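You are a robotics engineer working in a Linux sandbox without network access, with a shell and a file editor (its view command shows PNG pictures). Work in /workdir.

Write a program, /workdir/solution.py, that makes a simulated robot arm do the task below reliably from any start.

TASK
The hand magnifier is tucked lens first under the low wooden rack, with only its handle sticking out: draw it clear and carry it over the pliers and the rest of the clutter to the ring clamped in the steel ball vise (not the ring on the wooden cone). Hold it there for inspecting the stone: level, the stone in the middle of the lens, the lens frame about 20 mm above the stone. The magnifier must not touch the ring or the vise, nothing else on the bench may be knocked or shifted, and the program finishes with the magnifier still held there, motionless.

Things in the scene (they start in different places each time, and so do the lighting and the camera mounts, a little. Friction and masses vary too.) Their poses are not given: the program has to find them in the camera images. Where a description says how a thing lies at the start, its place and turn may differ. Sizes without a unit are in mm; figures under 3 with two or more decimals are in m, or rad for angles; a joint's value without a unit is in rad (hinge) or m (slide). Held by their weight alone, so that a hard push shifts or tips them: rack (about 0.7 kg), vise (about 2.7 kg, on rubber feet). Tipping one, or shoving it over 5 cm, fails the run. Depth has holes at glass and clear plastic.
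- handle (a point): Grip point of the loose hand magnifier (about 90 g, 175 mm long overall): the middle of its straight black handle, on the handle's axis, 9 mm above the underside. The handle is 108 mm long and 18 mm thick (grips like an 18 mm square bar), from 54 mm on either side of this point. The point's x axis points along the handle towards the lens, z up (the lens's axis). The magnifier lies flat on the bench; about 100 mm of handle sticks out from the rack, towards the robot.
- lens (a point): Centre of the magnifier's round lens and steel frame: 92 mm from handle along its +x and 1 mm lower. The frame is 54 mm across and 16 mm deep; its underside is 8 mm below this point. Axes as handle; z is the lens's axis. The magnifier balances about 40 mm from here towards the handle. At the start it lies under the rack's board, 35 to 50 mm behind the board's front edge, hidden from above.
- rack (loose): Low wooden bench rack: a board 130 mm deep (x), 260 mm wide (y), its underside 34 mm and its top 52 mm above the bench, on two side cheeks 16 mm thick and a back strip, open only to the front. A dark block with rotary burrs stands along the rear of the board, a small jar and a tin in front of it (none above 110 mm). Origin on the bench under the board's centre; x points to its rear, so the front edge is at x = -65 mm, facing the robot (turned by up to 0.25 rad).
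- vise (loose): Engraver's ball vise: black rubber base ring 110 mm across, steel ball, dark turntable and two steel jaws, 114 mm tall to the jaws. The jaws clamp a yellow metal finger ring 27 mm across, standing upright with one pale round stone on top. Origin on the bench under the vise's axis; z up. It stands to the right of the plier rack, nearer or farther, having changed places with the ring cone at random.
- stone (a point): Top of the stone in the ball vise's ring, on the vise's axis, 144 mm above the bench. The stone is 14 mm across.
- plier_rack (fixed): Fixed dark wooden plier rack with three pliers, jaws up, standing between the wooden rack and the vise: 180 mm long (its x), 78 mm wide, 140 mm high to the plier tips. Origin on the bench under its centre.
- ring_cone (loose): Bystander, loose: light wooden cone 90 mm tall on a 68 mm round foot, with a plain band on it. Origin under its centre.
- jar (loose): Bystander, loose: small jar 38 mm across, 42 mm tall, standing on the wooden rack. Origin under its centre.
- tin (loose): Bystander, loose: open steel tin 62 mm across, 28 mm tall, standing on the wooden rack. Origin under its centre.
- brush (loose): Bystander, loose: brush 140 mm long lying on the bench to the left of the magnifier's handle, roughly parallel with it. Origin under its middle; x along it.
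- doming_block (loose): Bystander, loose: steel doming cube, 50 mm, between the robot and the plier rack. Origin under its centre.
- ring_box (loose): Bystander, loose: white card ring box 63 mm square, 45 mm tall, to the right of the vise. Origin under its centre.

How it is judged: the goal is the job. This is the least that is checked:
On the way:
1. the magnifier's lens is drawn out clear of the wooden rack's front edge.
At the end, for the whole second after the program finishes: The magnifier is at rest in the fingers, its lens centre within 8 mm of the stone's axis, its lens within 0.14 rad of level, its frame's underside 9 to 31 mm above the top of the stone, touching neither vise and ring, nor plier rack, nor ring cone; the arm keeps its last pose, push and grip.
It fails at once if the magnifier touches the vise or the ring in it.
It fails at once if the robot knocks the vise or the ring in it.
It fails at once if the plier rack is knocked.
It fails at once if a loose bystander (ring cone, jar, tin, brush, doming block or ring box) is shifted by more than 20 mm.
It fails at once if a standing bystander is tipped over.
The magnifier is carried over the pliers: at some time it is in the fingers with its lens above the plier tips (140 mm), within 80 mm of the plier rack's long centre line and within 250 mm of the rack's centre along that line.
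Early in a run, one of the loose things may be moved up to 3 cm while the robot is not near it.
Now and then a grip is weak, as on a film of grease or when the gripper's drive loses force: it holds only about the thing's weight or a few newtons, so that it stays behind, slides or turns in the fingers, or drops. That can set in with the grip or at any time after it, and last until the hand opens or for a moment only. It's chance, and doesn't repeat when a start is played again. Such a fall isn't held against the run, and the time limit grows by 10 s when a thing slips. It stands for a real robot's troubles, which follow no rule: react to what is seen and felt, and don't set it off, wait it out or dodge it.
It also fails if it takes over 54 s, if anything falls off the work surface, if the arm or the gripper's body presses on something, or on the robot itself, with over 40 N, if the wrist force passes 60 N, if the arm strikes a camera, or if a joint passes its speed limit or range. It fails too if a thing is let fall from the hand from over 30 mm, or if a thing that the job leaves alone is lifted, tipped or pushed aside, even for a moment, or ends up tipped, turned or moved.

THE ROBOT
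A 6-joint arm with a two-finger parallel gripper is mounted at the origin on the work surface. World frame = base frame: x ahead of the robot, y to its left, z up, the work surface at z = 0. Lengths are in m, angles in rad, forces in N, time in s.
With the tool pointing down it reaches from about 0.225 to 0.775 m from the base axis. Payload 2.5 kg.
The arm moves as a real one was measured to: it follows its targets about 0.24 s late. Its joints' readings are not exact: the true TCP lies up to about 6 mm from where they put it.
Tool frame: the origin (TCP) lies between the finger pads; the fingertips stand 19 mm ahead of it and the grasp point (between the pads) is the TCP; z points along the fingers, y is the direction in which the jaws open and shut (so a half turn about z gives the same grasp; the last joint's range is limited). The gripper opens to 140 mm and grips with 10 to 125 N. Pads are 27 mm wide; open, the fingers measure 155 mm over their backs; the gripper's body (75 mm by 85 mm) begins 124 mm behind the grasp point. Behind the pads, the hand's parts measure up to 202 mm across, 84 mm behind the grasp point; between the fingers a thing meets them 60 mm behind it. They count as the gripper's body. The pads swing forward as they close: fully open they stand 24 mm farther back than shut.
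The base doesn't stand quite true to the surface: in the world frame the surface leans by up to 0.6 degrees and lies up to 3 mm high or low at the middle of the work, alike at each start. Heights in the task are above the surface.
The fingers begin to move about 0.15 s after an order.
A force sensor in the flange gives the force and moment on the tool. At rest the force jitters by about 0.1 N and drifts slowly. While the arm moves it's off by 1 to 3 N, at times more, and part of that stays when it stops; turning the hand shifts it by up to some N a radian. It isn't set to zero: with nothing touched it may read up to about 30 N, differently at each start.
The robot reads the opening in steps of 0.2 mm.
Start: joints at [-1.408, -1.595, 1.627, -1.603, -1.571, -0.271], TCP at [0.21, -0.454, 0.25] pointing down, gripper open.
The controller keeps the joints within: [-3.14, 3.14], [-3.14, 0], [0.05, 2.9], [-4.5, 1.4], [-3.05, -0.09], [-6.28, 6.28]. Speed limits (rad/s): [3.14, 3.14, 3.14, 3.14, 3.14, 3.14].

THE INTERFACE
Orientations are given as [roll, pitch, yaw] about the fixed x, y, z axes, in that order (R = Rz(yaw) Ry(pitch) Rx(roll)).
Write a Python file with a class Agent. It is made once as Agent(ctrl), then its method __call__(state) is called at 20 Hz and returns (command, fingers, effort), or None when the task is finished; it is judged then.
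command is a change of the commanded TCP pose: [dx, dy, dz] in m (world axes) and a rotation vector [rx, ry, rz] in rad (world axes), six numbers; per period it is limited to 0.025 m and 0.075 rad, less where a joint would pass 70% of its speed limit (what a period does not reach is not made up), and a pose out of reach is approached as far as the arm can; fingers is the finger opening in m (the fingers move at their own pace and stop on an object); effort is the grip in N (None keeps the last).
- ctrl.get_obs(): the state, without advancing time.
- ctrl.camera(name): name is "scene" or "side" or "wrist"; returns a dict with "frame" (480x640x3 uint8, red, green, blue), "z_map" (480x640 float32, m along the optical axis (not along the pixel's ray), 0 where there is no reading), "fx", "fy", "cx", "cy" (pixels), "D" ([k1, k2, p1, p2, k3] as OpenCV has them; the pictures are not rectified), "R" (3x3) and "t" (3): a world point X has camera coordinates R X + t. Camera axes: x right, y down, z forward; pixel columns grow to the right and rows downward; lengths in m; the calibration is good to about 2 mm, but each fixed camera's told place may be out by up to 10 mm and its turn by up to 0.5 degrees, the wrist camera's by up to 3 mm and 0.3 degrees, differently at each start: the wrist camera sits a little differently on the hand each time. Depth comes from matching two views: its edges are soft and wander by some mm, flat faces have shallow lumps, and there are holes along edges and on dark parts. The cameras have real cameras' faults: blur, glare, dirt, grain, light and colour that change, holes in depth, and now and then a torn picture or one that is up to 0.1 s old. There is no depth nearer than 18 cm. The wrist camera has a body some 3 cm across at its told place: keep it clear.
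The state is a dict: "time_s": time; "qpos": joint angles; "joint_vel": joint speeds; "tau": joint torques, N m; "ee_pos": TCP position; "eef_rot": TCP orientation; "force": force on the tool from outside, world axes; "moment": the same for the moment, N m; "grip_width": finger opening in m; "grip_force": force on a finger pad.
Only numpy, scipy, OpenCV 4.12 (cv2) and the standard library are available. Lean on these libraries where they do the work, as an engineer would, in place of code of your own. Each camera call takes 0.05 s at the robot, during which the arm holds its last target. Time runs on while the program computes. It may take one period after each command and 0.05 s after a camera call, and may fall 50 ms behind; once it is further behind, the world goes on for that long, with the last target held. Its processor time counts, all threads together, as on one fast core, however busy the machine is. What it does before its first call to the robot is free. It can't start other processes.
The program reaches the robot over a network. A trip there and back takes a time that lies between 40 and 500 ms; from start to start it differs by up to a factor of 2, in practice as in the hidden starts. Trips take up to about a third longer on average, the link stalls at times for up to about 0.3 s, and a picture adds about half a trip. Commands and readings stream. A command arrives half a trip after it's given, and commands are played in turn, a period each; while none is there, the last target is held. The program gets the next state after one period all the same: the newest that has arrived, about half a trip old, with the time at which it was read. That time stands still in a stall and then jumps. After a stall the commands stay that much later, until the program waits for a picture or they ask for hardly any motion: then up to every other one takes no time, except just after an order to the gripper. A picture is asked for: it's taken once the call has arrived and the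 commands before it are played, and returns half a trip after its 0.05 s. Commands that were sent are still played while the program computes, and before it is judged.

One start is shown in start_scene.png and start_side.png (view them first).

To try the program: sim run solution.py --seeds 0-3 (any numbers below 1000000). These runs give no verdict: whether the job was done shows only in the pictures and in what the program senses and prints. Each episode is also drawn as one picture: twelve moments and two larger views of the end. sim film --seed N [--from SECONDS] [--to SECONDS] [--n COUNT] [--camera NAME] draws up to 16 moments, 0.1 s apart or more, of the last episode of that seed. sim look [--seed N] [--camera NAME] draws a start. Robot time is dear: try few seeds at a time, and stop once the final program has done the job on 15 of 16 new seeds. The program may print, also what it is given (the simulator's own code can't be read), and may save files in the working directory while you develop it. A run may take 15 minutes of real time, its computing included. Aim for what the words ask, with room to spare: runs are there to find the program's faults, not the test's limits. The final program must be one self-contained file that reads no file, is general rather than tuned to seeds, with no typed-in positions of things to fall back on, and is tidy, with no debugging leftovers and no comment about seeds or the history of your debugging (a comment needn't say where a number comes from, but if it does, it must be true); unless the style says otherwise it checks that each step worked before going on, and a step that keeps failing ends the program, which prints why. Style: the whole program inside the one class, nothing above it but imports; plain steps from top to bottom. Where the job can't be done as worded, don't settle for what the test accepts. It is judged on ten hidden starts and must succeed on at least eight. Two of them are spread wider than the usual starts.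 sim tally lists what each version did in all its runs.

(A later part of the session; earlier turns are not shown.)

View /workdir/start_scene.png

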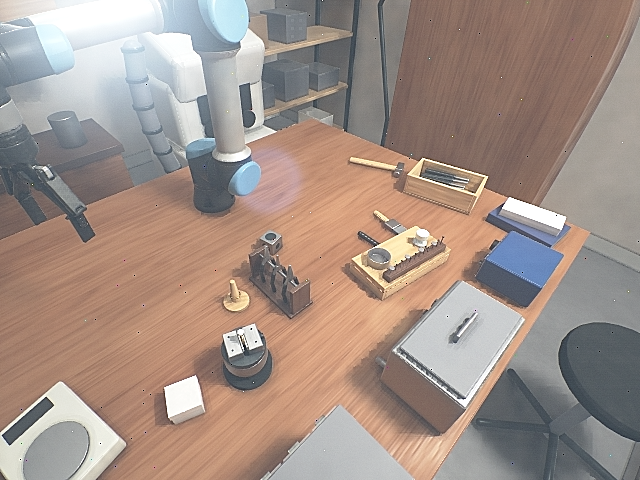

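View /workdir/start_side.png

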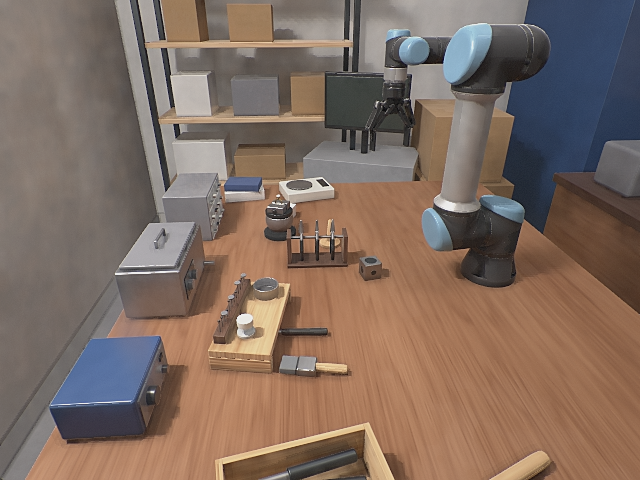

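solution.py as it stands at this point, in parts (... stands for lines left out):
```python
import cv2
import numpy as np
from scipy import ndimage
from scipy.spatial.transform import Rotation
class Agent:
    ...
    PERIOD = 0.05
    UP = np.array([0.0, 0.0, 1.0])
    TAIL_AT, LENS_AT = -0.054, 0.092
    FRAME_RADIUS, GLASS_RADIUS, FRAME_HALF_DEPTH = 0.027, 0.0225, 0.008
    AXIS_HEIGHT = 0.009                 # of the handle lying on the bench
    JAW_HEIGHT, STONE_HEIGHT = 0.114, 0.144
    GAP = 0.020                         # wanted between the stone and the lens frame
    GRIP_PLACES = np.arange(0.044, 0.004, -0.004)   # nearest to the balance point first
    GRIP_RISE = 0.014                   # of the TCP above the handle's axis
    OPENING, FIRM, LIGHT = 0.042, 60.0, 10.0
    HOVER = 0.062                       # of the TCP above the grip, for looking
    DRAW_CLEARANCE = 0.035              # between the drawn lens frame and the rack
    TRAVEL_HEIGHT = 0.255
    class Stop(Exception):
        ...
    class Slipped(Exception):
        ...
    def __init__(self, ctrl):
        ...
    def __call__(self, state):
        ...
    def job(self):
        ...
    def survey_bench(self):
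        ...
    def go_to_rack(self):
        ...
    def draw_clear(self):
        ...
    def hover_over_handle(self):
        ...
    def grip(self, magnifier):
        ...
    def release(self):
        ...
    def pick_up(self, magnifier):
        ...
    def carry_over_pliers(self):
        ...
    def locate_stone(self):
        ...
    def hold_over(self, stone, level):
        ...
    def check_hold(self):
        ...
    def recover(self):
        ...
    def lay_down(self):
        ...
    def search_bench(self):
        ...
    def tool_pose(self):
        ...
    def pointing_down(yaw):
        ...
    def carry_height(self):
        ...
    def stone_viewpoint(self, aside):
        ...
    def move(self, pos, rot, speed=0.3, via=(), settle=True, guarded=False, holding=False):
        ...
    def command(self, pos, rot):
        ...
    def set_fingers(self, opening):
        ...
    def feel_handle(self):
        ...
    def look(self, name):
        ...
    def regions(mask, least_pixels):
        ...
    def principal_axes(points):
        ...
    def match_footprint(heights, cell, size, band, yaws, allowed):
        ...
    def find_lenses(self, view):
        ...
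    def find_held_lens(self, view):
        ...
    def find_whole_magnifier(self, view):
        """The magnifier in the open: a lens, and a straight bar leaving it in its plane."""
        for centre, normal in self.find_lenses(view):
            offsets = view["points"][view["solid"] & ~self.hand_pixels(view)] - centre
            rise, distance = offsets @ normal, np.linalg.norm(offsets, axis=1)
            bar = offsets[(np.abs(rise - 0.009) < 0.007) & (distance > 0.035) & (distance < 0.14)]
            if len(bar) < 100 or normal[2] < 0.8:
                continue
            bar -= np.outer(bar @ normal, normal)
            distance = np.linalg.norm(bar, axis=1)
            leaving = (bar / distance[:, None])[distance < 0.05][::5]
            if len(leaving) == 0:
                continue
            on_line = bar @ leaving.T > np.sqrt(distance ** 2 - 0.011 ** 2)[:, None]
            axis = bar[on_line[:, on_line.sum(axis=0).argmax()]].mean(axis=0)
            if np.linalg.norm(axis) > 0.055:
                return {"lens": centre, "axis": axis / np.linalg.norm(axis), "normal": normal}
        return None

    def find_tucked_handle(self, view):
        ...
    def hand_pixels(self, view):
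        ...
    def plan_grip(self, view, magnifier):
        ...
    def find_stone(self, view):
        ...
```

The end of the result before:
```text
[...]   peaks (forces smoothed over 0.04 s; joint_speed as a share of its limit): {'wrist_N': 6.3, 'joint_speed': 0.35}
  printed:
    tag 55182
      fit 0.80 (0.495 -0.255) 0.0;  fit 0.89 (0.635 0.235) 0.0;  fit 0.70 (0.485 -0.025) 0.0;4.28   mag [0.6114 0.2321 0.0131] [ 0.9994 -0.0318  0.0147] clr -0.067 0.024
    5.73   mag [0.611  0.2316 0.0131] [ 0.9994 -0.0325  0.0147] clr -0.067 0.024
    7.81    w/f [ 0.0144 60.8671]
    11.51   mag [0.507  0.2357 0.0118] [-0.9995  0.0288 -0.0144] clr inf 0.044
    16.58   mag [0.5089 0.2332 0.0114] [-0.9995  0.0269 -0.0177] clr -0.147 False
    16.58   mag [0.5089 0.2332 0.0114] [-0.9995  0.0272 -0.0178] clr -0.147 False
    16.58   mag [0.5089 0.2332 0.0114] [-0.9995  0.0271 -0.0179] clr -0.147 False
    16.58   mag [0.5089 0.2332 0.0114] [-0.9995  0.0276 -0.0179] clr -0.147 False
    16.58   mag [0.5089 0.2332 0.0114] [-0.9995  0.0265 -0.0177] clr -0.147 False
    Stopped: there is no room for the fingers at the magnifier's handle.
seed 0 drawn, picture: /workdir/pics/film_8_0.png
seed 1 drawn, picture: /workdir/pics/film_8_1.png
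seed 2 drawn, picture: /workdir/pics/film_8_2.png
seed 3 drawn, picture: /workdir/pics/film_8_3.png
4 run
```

```bash
cd /workdir; sed -i 's/axis = bar\[on_line/axis = -bar[on_line/' solution.py; rm d/r_*; cat solution.py wrap.py > dev.py; sim run dev.py --seeds 0-3
```

```text
seed 0: ran (24.11 s, 0.53 s of it while the program computed)
  peaks (forces smoothed over 0.04 s; joint_speed as a share of its limit): {'wrist_N': 7.75, 'joint_speed': 0.32}
  printed:
    tag 45279
      fit 0.90 (0.595 -0.365) 0.0;  fit 0.86 (0.640 0.140) -0.2;  fit 0.81 (0.460 -0.165) 0.0;4.22   mag [0.6322 0.1738 0.0147] [ 0.9853 -0.1704  0.0151] clr -0.076 0.016
    5.77   mag [0.6335 0.1739 0.0144] [ 0.9855 -0.1688  0.0152] clr -0.078 0.016
    7.88    w/f [ 0.0144 60.9632]
    11.68   mag [0.5195 0.1935 0.013 ] [ 0.9859 -0.1665  0.0149] clr inf 0.044
    12.68   mag [0.5201 0.193  0.0129] [ 0.9857 -0.1681  0.0152] clr 0.036 0.044
    14.90   held (array([0.0479, 0.    , 0.016 ]), array([-0.0091,  0.0054])) pick_up
    15.93   held (array([0.0479, 0.    , 0.0158]), array([-0.0102,  0.0041])) pick_up
    17.86   held (array([0.0479, 0.    , 0.0158]), array([-0.0114,  0.0054])) pick_up
    20.77   held (array([0.0481, 0.0001, 0.0161]), array([-0.0105,  0.0084])) locate_stone
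    20.77   stone [ 0.6009 -0.3742  0.1495]
    20.77   held (array([0.0482, 0.0002, 0.016 ]), array([-0.0087,  0.0028])) locate_stone
    20.77   stone [ 0.6008 -0.3741  0.1495]
    22.59   held (array([0.0479, 0.0001, 0.0164]), array([-0.0094,  0.0055])) hold_over
    Holding the lens 0.5 mm off the stone's axis, 20.0 mm above it, 0.003 rad off level.
seed 1: ran (23.18 s, 0.47 s of it while the program computed)
  peaks (forces smoothed over 0.04 s; joint_speed as a share of its limit): {'wrist_N': 6.75, 'joint_speed': 0.35}
  printed:
    tag 81898
      fit 0.86 (0.540 -0.165) 0.0;  fit 0.84 (0.595 0.370) 0.2;  fit 0.63 (0.475 0.015) 0.2;4.66   mag [0.5687 0.3751 0.0138] [0.9736 0.2277 0.0151] clr -0.069 0.024
    6.12   mag [0.5693 0.3737 0.0135] [0.977  0.2127 0.0149] clr -0.069 0.024
    8.19    w/f [ 0.0144 60.9771]
    11.74   mag [0.4645 0.3531 0.0122] [0.9778 0.2091 0.0147] clr inf 0.044
    12.68   mag [0.4651 0.3531 0.0121] [0.9777 0.2095 0.0148] clr 0.035 0.044
    14.76   held (array([ 0.0479, -0.0027,  0.016 ]), array([-0.0083,  0.0033])) pick_up
    15.73   held (array([ 0.048 , -0.0026,  0.0159]), array([-0.0129,  0.003 ])) pick_up
    17.55   held (array([ 0.048 , -0.0026,  0.0158]), array([-0.0135, -0.    ])) pick_up
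    19.98   held (array([ 0.0479, -0.0026,  0.016 ]), array([-0.0093,  0.0031])) locate_stone
    19.98   stone [ 0.5548 -0.1657  0.1481]
    19.98   held (array([ 0.048 , -0.002 ,  0.0159]), array([-0.0096,  0.0018])) locate_stone
    19.98   stone [ 0.5548 -0.1661  0.1481]
    21.73   held (array([ 0.048 , -0.0026,  0.0161]), array([-0.0088,  0.0019])) hold_over
    Holding the lens 0.8 mm off the stone's axis, 20.1 mm above it, 0.001 rad off level.
seed 2: ran (23.82 s, 0.55 s of it while the program computed)
  peaks (forces smoothed over 0.04 s; joint_speed as a share of its limit): {'wrist_N': 11.93, 'joint_speed': 0.41}
  printed:
    tag 27803
      fit 0.86 (0.530 -0.410) 0.0;  fit 0.88 (0.575 0.150) -0.2;  fit 0.73 (0.440 -0.140) 0.2;4.04   mag [0.5636 0.163  0.0128] [ 0.9544 -0.2982  0.0163] clr -0.075 0.016
    5.60   mag [0.5653 0.1641 0.0125] [ 0.9562 -0.2923  0.0162] clr -0.076 0.016
    7.69    w/f [ 0.0144 60.6684]
    11.50   mag [0.4561 0.1972 0.0112] [ 0.9553 -0.2952  0.0156] clr inf 0.044
    12.56   mag [0.4567 0.1967 0.0111] [ 0.9551 -0.2959  0.0157] clr 0.036 0.044
    14.62   held (array([0.0479, 0.0001, 0.0161]), array([-0.0133,  0.0015])) pick_up
    15.62   held (array([0.0479, 0.0001, 0.0159]), array([-0.0099,  0.0004])) pick_up
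    17.47   held (array([0.0478, 0.0001, 0.0158]), array([-0.0102,  0.0004])) pick_up
    20.56   held (array([0.0479, 0.0003, 0.0161]), array([-0.01  ,  0.0007])) locate_stone
    20.56   stone [ 0.5498 -0.4051  0.1481]
    20.56   held (array([0.0479, 0.0005, 0.0161]), array([-0.0093, -0.0006])) locate_stone
    20.56   stone [ 0.5497 -0.4051  0.1482]
    22.34   held (array([0.0479, 0.0001, 0.0163]), array([-0.012 ,  0.0009])) hold_over
    Holding the lens 0.5 mm off the stone's axis, 20.1 mm above it, 0.003 rad off level.
seed 3: ran (22.94 s, 0.62 s of it while the program computed)
  peaks (forces smoothed over 0.04 s; joint_speed as a share of its limit): {'wrist_N': 7.39, 'joint_speed': 0.33}
  printed:
    tag 55182
      fit 0.80 (0.495 -0.255) 0.0;  fit 0.89 (0.635 0.235) 0.0;  fit 0.70 (0.485 -0.025) 0.0;4.33   mag [0.6103 0.2328 0.0131] [ 0.9996 -0.0247  0.0147] clr -0.066 0.024
    5.72   mag [0.6105 0.2317 0.0131] [ 0.9994 -0.0325  0.0148] clr -0.066 0.024
    7.79    w/f [ 0.0144 60.8575]
    11.39   mag [0.5073 0.2357 0.0118] [ 0.9994 -0.0304  0.0145] clr inf 0.044
    12.40   mag [0.5077 0.2355 0.0118] [ 0.9994 -0.031   0.0146] clr 0.035 0.044
    14.56   held (array([ 0.048 , -0.0006,  0.0157]), array([-0.0133,  0.0012])) pick_up
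    15.53   held (array([ 0.048 , -0.0006,  0.0154]), array([-0.0085,  0.0029])) pick_up
    17.37   held (array([ 0.048 , -0.0006,  0.0154]), array([-0.0107, -0.0009])) pick_up
    19.71   held (array([ 0.048 , -0.0004,  0.0156]), array([-0.0086,  0.0001])) locate_stone
    19.71   stone [ 0.5153 -0.2595  0.1465]
    19.71   held (array([ 0.048 , -0.0002,  0.0156]), array([-0.0116,  0.0014])) locate_stone
    19.71   stone [ 0.5151 -0.2597  0.1465]
    21.48   held (array([ 0.048 , -0.0006,  0.0157]), array([-0.0092, -0.0003])) hold_over
    Holding the lens 0.5 mm off the stone's axis, 20.1 mm above it, 0.003 rad off level.
seed 0 drawn, picture: /workdir/pics/film_12_0.png
seed 1 drawn, picture: /workdir/pics/film_12_1.png
seed 2 drawn, picture: /workdir/pics/film_12_2.png
seed 3 drawn, picture: /workdir/pics/film_12_3.png
4 run
```

View /workdir/pics/film_12_2.png

```bash
cd /workdir; sim run dev.py --seeds 4-9 > o.txt; grep -v -e 'held (' -e 'stone \[' o.txt
```

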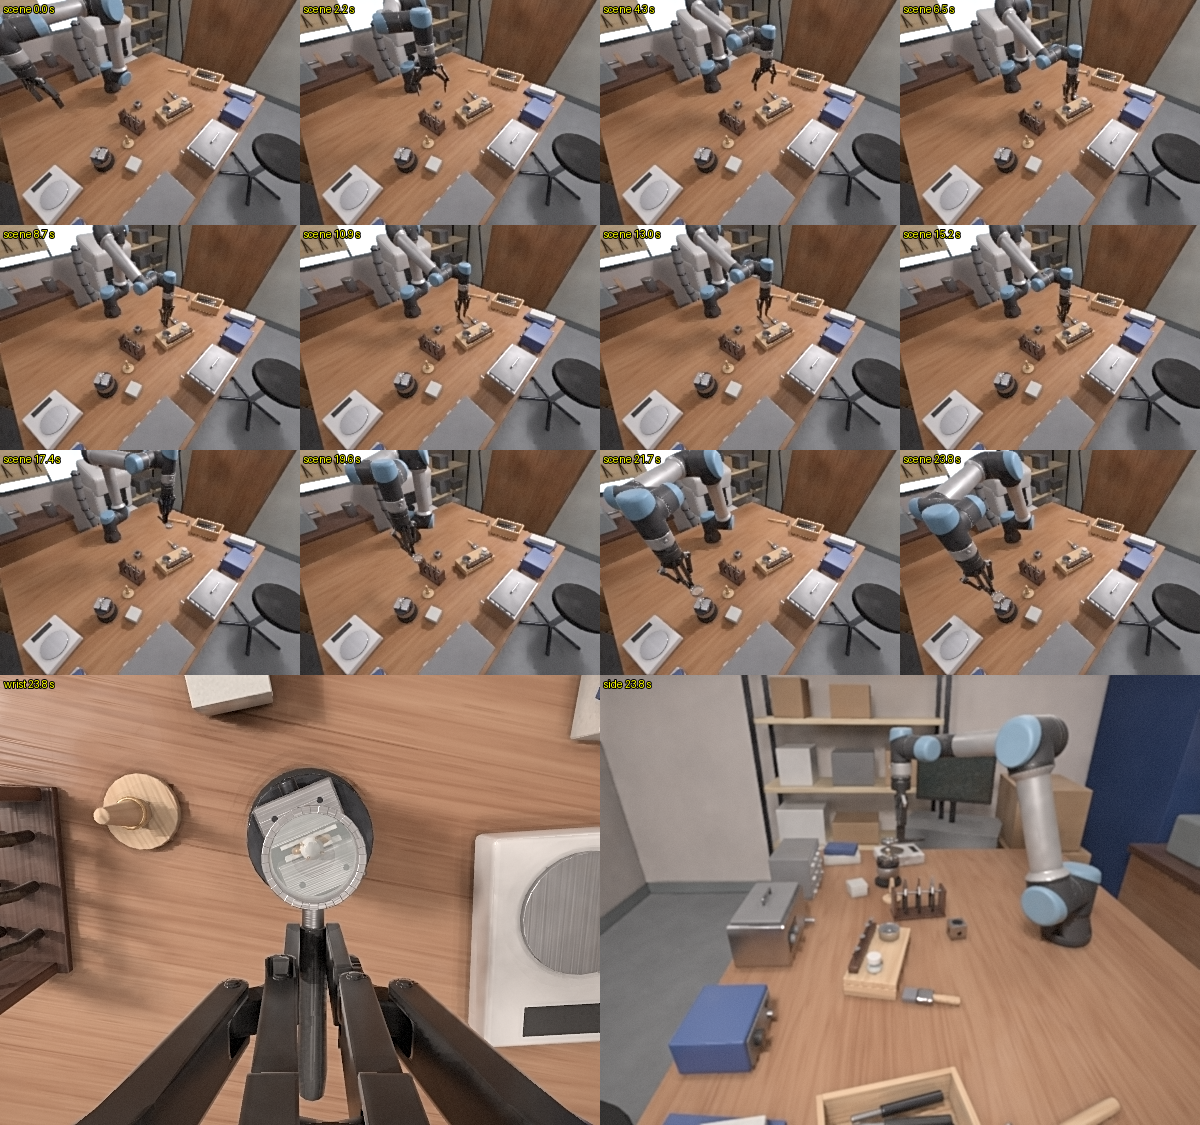

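```text
seed 4: ran (23.35 s, 0.52 s of it while the program computed)
  peaks (forces smoothed over 0.04 s; joint_speed as a share of its limit): {'wrist_N': 7.61, 'joint_speed': 0.33}
  printed:
    tag 69801
      fit 0.88 (0.575 -0.390) 0.0;  fit 0.88 (0.655 0.180) -0.2;  fit 0.69 (0.495 -0.105) 0.0;4.32   mag [0.6445 0.1834 0.0094] [ 0.9638 -0.2661  0.0145] clr -0.073 0.016
    5.78   mag [0.6447 0.1817 0.0095] [ 0.9616 -0.2741  0.0151] clr -0.074 0.016
    7.83    w/f [ 0.0148 61.3475]
    11.38   mag [0.5376 0.2131 0.0082] [ 0.9626 -0.2707  0.0143] clr inf 0.044
    12.37   mag [0.5381 0.2126 0.0081] [ 0.963  -0.2693  0.0146] clr 0.036 0.044
    Holding the lens 0.5 mm off the stone's axis, 20.1 mm above it, 0.006 rad off level.
seed 5: ran (23.08 s, 0.53 s of it while the program computed)
  peaks (forces smoothed over 0.04 s; joint_speed as a share of its limit): {'wrist_N': 9.32, 'joint_speed': 0.29}
  printed:
    tag 47769
      fit 0.85 (0.420 -0.350) 0.0;  fit 0.88 (0.620 0.175) -0.1;  fit 0.67 (0.460 -0.180) -0.2;4.31   mag [0.5979 0.1728 0.0095] [ 0.9796 -0.2004  0.0164] clr -0.065 0.024
    5.78   mag [0.598  0.172  0.0096] [ 0.9785 -0.2055  0.0165] clr -0.066 0.024
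    7.87    w/f [ 0.0148 61.1011]
    11.37   mag [0.498  0.1926 0.0084] [ 0.9783 -0.2066  0.0159] clr inf 0.044
    12.30   mag [0.4983 0.1923 0.0083] [ 0.9782 -0.207   0.016 ] clr 0.035 0.044
    Holding the lens 0.5 mm off the stone's axis, 20.2 mm above it, 0.001 rad off level.
seed 6: ran (23.91 s, 0.43 s of it while the program computed)
  peaks (forces smoothed over 0.04 s; joint_speed as a share of its limit): {'wrist_N': 7.7, 'joint_speed': 0.34}
  printed:
    tag 60981
      fit 0.83 (0.430 -0.190) 0.0;  fit 0.86 (0.605 0.310) 0.0;  fit 0.71 (0.475 0.000) 0.0;4.62   mag [0.5932 0.3226 0.0159] [ 0.9961 -0.0864  0.0148] clr -0.079 0.012
    6.09   mag [0.5935 0.3233 0.0157] [ 0.9968 -0.0792  0.0149] clr -0.079 0.012
    8.18    w/f [ 0.0143 61.3304]
    11.88   mag [0.4763 0.3324 0.0143] [ 0.9968 -0.0784  0.0144] clr inf 0.044
    13.02   mag [0.4771 0.3319 0.0143] [ 0.9969 -0.0771  0.0148] clr 0.036 0.044
    Holding the lens 0.4 mm off the stone's axis, 20.3 mm above it, 0.001 rad off level.
seed 7: ran (24.73 s, 0.53 s of it while the program computed)
  peaks (forces smoothed over 0.04 s; joint_speed as a share of its limit): {'wrist_N': 5.83, 'joint_speed': 0.34}
  printed:
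    tag 55480
      fit 0.83 (0.410 -0.230) 0.0;  fit 0.87 (0.640 0.325) -0.1;  fit 0.67 (0.465 -0.040) -0.2;4.78   mag [0.6216 0.3547 0.0127] [ 0.9992 -0.0365  0.0133] clr -0.071 0.02
    6.33   mag [0.6204 0.3545 0.0128] [ 0.9992 -0.0387  0.0133] clr -0.069 0.02
    8.48    w/f [ 0.0144 60.9909]
    12.33   mag [0.5138 0.3595 0.0116] [ 0.9992 -0.0383  0.0133] clr inf 0.044
    13.34   mag [0.5142 0.3592 0.0116] [ 0.9991 -0.0403  0.0133] clr 0.036 0.044
    Holding the lens 0.4 mm off the stone's axis, 20.0 mm above it, 0.001 rad off level.
seed 8: ran (24.03 s, 0.57 s of it while the program computed)
  peaks (forces smoothed over 0.04 s; joint_speed as a share of its limit): {'wrist_N': 7.58, 'joint_speed': 0.3}
  printed:
    tag 02140
      fit 0.90 (0.605 -0.285) 0.0;  fit 0.86 (0.635 0.305) 0.2;  fit 0.73 (0.525 -0.065) 0.0;4.75   mag [0.6094 0.3047 0.0133] [0.9918 0.1272 0.0156] clr -0.077 0.016
    6.16   mag [0.6096 0.3046 0.0133] [0.9925 0.1209 0.0156] clr -0.078 0.016
    8.24    w/f [ 0.0144 60.9935]
    12.24   mag [0.4946 0.2913 0.0118] [0.9928 0.1187 0.0152] clr inf 0.044
    13.35   mag [0.4952 0.2912 0.0118] [0.9928 0.1189 0.0152] clr 0.036 0.044
    Holding the lens 0.5 mm off the stone's axis, 20.0 mm above it, 0.001 rad off level.
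seed 9: ran (24.13 s, 0.68 s of it while the program computed)
  peaks (forces smoothed over 0.04 s; joint_speed as a share of its limit): {'wrist_N': 11.01, 'joint_speed': 0.36}
  printed:
    tag 47139
      fit 0.87 (0.560 -0.295) 0.0;  fit 0.89 (0.610 0.265) 0.1;  fit 0.75 (0.430 -0.010) 0.3;4.43   mag [0.5976 0.2873 0.0139] [0.9668 0.2551 0.0182] clr -0.077 0.016
    5.89   mag [0.5983 0.2866 0.0137] [0.9686 0.248  0.0187] clr -0.077 0.016
    8.00    w/f [ 0.0144 60.8799]
    11.75   mag [0.4869 0.2573 0.0122] [0.9673 0.2531 0.0181] clr inf 0.044
    12.97   mag [0.4876 0.2571 0.0121] [0.9675 0.2521 0.0182] clr 0.035 0.044
    Holding the lens 0.6 mm off the stone's axis, 20.1 mm above it, 0.004 rad off level.
seed 4 drawn, picture: /workdir/pics/film_18_4.png
seed 5 drawn, picture: /workdir/pics/film_18_5.png
seed 6 drawn, picture: /workdir/pics/film_18_6.png
seed 7 drawn, picture: /workdir/pics/film_18_7.png
seed 8 drawn, picture: /workdir/pics/film_18_8.png
seed 9 drawn, picture: /workdir/pics/film_18_9.png
6 run
```

```bash
cd /workdir; cat > inj.py <<'E'

# tag: (phase, delay in periods, duration in periods, finger opening)
MODES={'45279':('draw_clear',12,40,.021),'81898':('carry_over_pliers',14,8,.026),'27803':('carry_over_pliers',2,6,.0178),
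'55182':('pick_up',38,8,.026),'69801':('carry_over_pliers',42,8,.026),'47769':('pick_up',30,10,.0174)}
def inject(s,r):
    m=MODES.get(s.tag)
    if r is None or m is None: return r
    k=getattr(s,'k',0)
    if k or (s.phase==m[0] and s.fingers==0): s.k=k=k+1
    if k==m[1]: s.p('INJECT',m,s.state['ee_pos'])
    if m[1]<=k<m[1]+m[2] and s.fingers==0: return r[0],m[3],10
    return r
Agent.inject=inject
E
mkdir -p d0; mv d/r_* d0/; cat solution.py wrap.py inj.py > devi.py; sim run devi.py --seeds 0-5 | grep -v -e 'stone \[' -e fit
```

```text
seed 0: ran (31.2 s, 1.16 s of it while the program computed)
  peaks (forces smoothed over 0.04 s; joint_speed as a share of its limit): {'wrist_N': 6.56, 'joint_speed': 0.32}
  printed:
    tag 45279
    6.34   mag [0.6333 0.1744 0.0144] [ 0.9865 -0.1628  0.0156] clr -0.078 0.016
    8.41    w/f [ 0.0144 61.0285]
    8.96 INJECT ('draw_clear', 12, 40, 0.021) [0.5524 0.1877 0.0295]
    9.21    w/f [0.0184 0.7477]
    9.26    w/f [0.021 0.   ]
    12.26   mag [0.6073 0.1792 0.0144] [ 0.9857 -0.1681  0.0153] clr inf 0.044
    13.79   mag [0.6072 0.1782 0.014 ] [ 0.9864 -0.1635  0.0152] clr -0.051 0.04
    15.90    w/f [ 0.0144 60.971 ]
    19.45   mag [0.5205 0.1926 0.0129] [ 0.9866 -0.1624  0.015 ] clr 0.035 0.044
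    21.73   held (array([0.048 , 0.    , 0.0161]), array([-0.0084,  0.0048])) pick_up
    22.78   held (array([0.048 , 0.    , 0.0158]), array([-0.0109,  0.0072])) pick_up
    24.68   held (array([0.048 , 0.    , 0.0158]), array([-0.0094,  0.0038])) pick_up
    27.64   held (array([0.0482, 0.0002, 0.0161]), array([-0.0138,  0.0069])) locate_stone
    27.64   held (array([0.0483, 0.0003, 0.016 ]), array([-0.0098,  0.0041])) locate_stone
    29.70   held (array([0.048 , 0.0001, 0.0163]), array([-0.0101,  0.0029])) hold_over
    Holding the lens 0.5 mm off the stone's axis, 20.0 mm above it, 0.001 rad off level.
seed 1: ran (33.73 s, 1.03 s of it while the program computed)
  peaks (forces smoothed over 0.04 s; joint_speed as a share of its limit): {'wrist_N': 8.55, 'joint_speed': 0.35}
  printed:
    tag 81898
    6.58   mag [0.5703 0.3747 0.0135] [0.9752 0.2209 0.0149] clr -0.070 0.024
    8.66    w/f [ 0.0144 60.9579]
    12.26   mag [0.4634 0.3527 0.0121] [0.976  0.2174 0.0146] clr inf 0.044
    13.18   mag [0.464  0.3527 0.0121] [0.9761 0.2167 0.0149] clr 0.037 0.044
    15.22   held (array([ 0.048 , -0.0026,  0.016 ]), array([-0.0084,  0.0026])) pick_up
    16.19   held (array([ 0.048 , -0.0026,  0.0158]), array([-0.0118,  0.0012])) pick_up
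    18.06   held (array([ 0.048 , -0.0026,  0.0158]), array([-0.0104,  0.0026])) pick_up
    18.84 INJECT ('carry_over_pliers', 14, 8, 0.026) [0.4192 0.2944 0.2531]
    19.09    w/f [0.0224 0.    ]
    19.15    w/f [0.026 0.   ]
    19.49    w/f [0.0181 0.    ]
    Gripping again: the magnifier fell out of the fingers.
    19.55 lay_down
    19.55    w/f [0.0036 0.    ]
    19.60 search_bench
    20.74   mag [0.4639 0.1848 0.011 ] [0.9843 0.1762 0.0119] clr inf 0.044
    23.51   mag [0.4661 0.1884 0.0116] [0.9855 0.1689 0.0136] clr inf 0.044
    25.63   held (array([ 0.0482, -0.0026,  0.016 ]), array([-0.0107,  0.0023])) pick_up
    25.63    w/f [ 0.0144 60.2051]
    26.62   held (array([ 0.0482, -0.0026,  0.0159]), array([-0.0084,  0.0029])) pick_up
    28.59   held (array([ 0.0482, -0.0026,  0.0159]), array([-0.0122,  0.0034])) pick_up
    30.52   held (array([ 0.0482, -0.0025,  0.016 ]), array([-0.0101,  0.0017])) locate_stone
    30.52   held (array([ 0.0482, -0.0022,  0.016 ]), array([-0.009 ,  0.0026])) locate_stone
    32.27   held (array([ 0.0482, -0.0026,  0.0162]), array([-0.012 ,  0.0012])) hold_over
    Holding the lens 0.5 mm off the stone's axis, 20.1 mm above it, 0.003 rad off level.
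seed 2: ran (24.17 s, 0.83 s of it while the program computed)
  peaks (forces smoothed over 0.04 s; joint_speed as a share of its limit): {'wrist_N': 11.52, 'joint_speed': 0.39}
  printed:
    tag 27803
    5.94   mag [0.5653 0.1634 0.0125] [ 0.9546 -0.2976  0.016 ] clr -0.076 0.016
    8.09    w/f [ 0.0144 60.6525]
    11.83   mag [0.4557 0.1974 0.0112] [ 0.9541 -0.2989  0.0157] clr inf 0.044
    12.79   mag [0.4562 0.197  0.0111] [ 0.9541 -0.2989  0.0158] clr 0.036 0.044
    14.85   held (array([0.0479, 0.0001, 0.0161]), array([-0.0098,  0.0004])) pick_up
    15.85   held (array([0.0479, 0.0001, 0.0159]), array([-0.0103, -0.0009])) pick_up
    17.80   held (array([0.0479, 0.0001, 0.0159]), array([-0.011 ,  0.0019])) pick_up
    17.99 INJECT ('carry_over_pliers', 2, 6, 0.0178) [0.4102 0.2114 0.2527]
    18.25    w/f [0.0177 6.7706]
    18.54    w/f [ 0.015  50.1281]
    18.60    w/f [ 0.0143 62.0768]
    20.90   held (array([0.0479, 0.0003, 0.0162]), array([-0.013 ,  0.0032])) locate_stone
    20.90   held (array([0.048 , 0.0005, 0.0161]), array([-0.0161, -0.0001])) locate_stone
    22.69   held (array([0.0479, 0.0001, 0.0164]), array([-0.0123, -0.0026])) hold_over
    Holding the lens 0.5 mm off the stone's axis, 20.0 mm above it, 0.005 rad off level.
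seed 3: ran (30.69 s, 0.71 s of it while the program computed)
  peaks (forces smoothed over 0.04 s; joint_speed as a share of its limit): {'wrist_N': 7.55, 'joint_speed': 0.33}
  printed:
    tag 55182
    5.99   mag [0.6106 0.232  0.0131] [ 0.9995 -0.0283  0.0147] clr -0.066 0.024
    8.02    w/f [ 0.0144 60.8363]
    11.61   mag [0.5076 0.2355 0.0118] [ 0.9995 -0.0282  0.0146] clr inf 0.044
    12.58   mag [0.5079 0.2353 0.0118] [ 0.9995 -0.0279  0.0148] clr 0.035 0.044
    14.66   held (array([ 0.048 , -0.0006,  0.0157]), array([-0.0115,  0.0002])) pick_up
    15.63   held (array([ 0.048 , -0.0006,  0.0155]), array([-0.0097, -0.0011])) pick_up
    16.77 INJECT ('pick_up', 38, 8, 0.026) [0.4615 0.237  0.1953]
    16.97    w/f [ 0.0155 45.2598]
    17.02    w/f [0.0249 0.    ]
    17.07    w/f [0.026 0.   ]
    17.42    w/f [0.016 0.   ]
    Gripping again: the magnifier fell out of the fingers.
    17.47 lay_down
    17.47 search_bench
    18.22   mag [0.5178 0.1654 0.0116] [ 0.9968 -0.0785  0.0147] clr 0.031 0.044
    20.51   mag [0.517  0.1648 0.0117] [ 0.9973 -0.0716  0.0142] clr 0.029 0.044
    22.58   held (array([ 0.0479, -0.0006,  0.0156]), array([-0.0107,  0.    ])) pick_up
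    22.58    w/f [ 0.0144 60.354 ]
    23.56   held (array([ 0.0479, -0.0006,  0.0155]), array([-0.0104,  0.0015])) pick_up
    25.38   held (array([ 0.048 , -0.0006,  0.0155]), array([-0.0103,  0.001 ])) pick_up
    27.47   held (array([ 0.0479, -0.0004,  0.0156]), array([-0.0105,  0.0025])) locate_stone
    27.47   held (array([ 0.0479, -0.0002,  0.0156]), array([-0.0098,  0.0039])) locate_stone
    29.24   held (array([ 0.0479, -0.0006,  0.0158]), array([-0.0095, -0.0021])) hold_over
    Holding the lens 0.5 mm off the stone's axis, 20.1 mm above it, 0.006 rad off level.
seed 4: ran (22.68 s, 0.37 s of it while the program computed)
  peaks (forces smoothed over 0.04 s; joint_speed as a share of its limit): {'wrist_N': 7.48, 'joint_speed': 0.33}
  printed:
    tag 69801
    5.72   mag [0.6449 0.1821 0.0095] [ 0.9627 -0.2703  0.0147] clr -0.075 0.016
    7.76    w/f [ 0.0148 61.3503]
    11.36   mag [0.5373 0.213  0.0082] [ 0.9635 -0.2674  0.0144] clr inf 0.044
    12.28   mag [0.5378 0.2126 0.0081] [ 0.9637 -0.2664  0.0144] clr 0.036 0.044
    14.31   held (array([ 0.048 , -0.0006,  0.0156]), array([-0.0112,  0.0044])) pick_up
    15.28   held (array([ 0.048 , -0.0006,  0.0154]), array([-0.0107,  0.0037])) pick_up
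    17.20   held (array([ 0.048 , -0.0006,  0.0154]), array([-0.0112,  0.0065])) pick_up
    19.38 INJECT ('carry_over_pliers', 42, 8, 0.026) [ 0.4988 -0.261   0.2536]
    19.63    w/f [0.0241 0.    ]
    19.68    w/f [0.026 0.   ]
    20.03    w/f [0.016 0.   ]
    Gripping again: the magnifier fell out of the fingers.
    20.08 lay_down
    20.08    w/f [0.0036 0.    ]
    20.12 search_bench
    20.53   mag [ 0.5388 -0.278   0.0069] [ 0.4297  0.9029 -0.0033] clr inf False
    20.53   mag [ 0.5388 -0.2781  0.007 ] [ 0.4321  0.9018 -0.0032] clr inf False
    20.53   mag [ 0.5387 -0.2779  0.0069] [ 0.4293  0.9031 -0.0033] clr inf False
    20.53   mag [ 0.5388 -0.2778  0.0069] [ 0.4285  0.9036 -0.0033] clr inf False
    20.53   mag [ 0.5388 -0.2779  0.007 ] [ 0.4305  0.9026 -0.0033] clr inf False
    20.53   mag [ 0.5388 -0.2779  0.007 ] [ 0.4294  0.9031 -0.0032] clr inf False
    Stopped: there is no room for the fingers at the magnifier's handle.
seed 5: ran (23.08 s, 0.53 s of it while the program computed)
  peaks (forces smoothed over 0.04 s; joint_speed as a share of its limit): {'wrist_N': 9.32, 'joint_speed': 0.29}
  printed:
    tag 47769
    5.78   mag [0.598  0.172  0.0096] [ 0.9785 -0.2055  0.0165] clr -0.066 0.024
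    7.87    w/f [ 0.0148 61.1011]
    11.37   mag [0.498  0.1926 0.0084] [ 0.9783 -0.2066  0.0159] clr inf 0.044
    12.36   mag [0.4983 0.1923 0.0083] [ 0.9784 -0.2061  0.0162] clr 0.035 0.044
    14.40   held (array([0.0479, 0.0003, 0.0155]), array([-0.0134,  0.0001])) pick_up
    15.38   held (array([0.0479, 0.0003, 0.0152]), array([-0.0108,  0.0005])) pick_up
    16.13 INJECT ('pick_up', 30, 10, 0.0174) [0.4516 0.2023 0.0811]
    16.38    w/f [ 0.0174 12.5489]
    16.88    w/f [ 0.0146 60.0641]
    17.13    w/f [ 0.0174 12.5552]
    17.23    w/f [ 0.0143 65.5253]
    17.28   held (array([0.0475, 0.0004, 0.0193]), array([ 0.0407, -0.0004])) pick_up
    19.86   held (array([0.0474, 0.0006, 0.0195]), array([0.0386, 0.0016])) locate_stone
    19.86   held (array([0.0474, 0.0008, 0.0195]), array([0.0378, 0.0008])) locate_stone
    21.62   held (array([0.0475, 0.0004, 0.0196]), array([ 0.0386, -0.0002])) hold_over
    Holding the lens 0.5 mm off the stone's axis, 20.1 mm above it, 0.001 rad off level.
seed 0 drawn, picture: /workdir/pics/film_24_0.png
seed 1 drawn, picture: /workdir/pics/film_24_1.png
seed 2 drawn, picture: /workdir/pics/film_24_2.png
seed 3 drawn, picture: /workdir/pics/film_24_3.png
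seed 4 drawn, picture: /workdir/pics/film_24_4.png
seed 5 drawn, picture: /workdir/pics/film_24_5.png
6 run
```

View /workdir/pics/film_24_4.png

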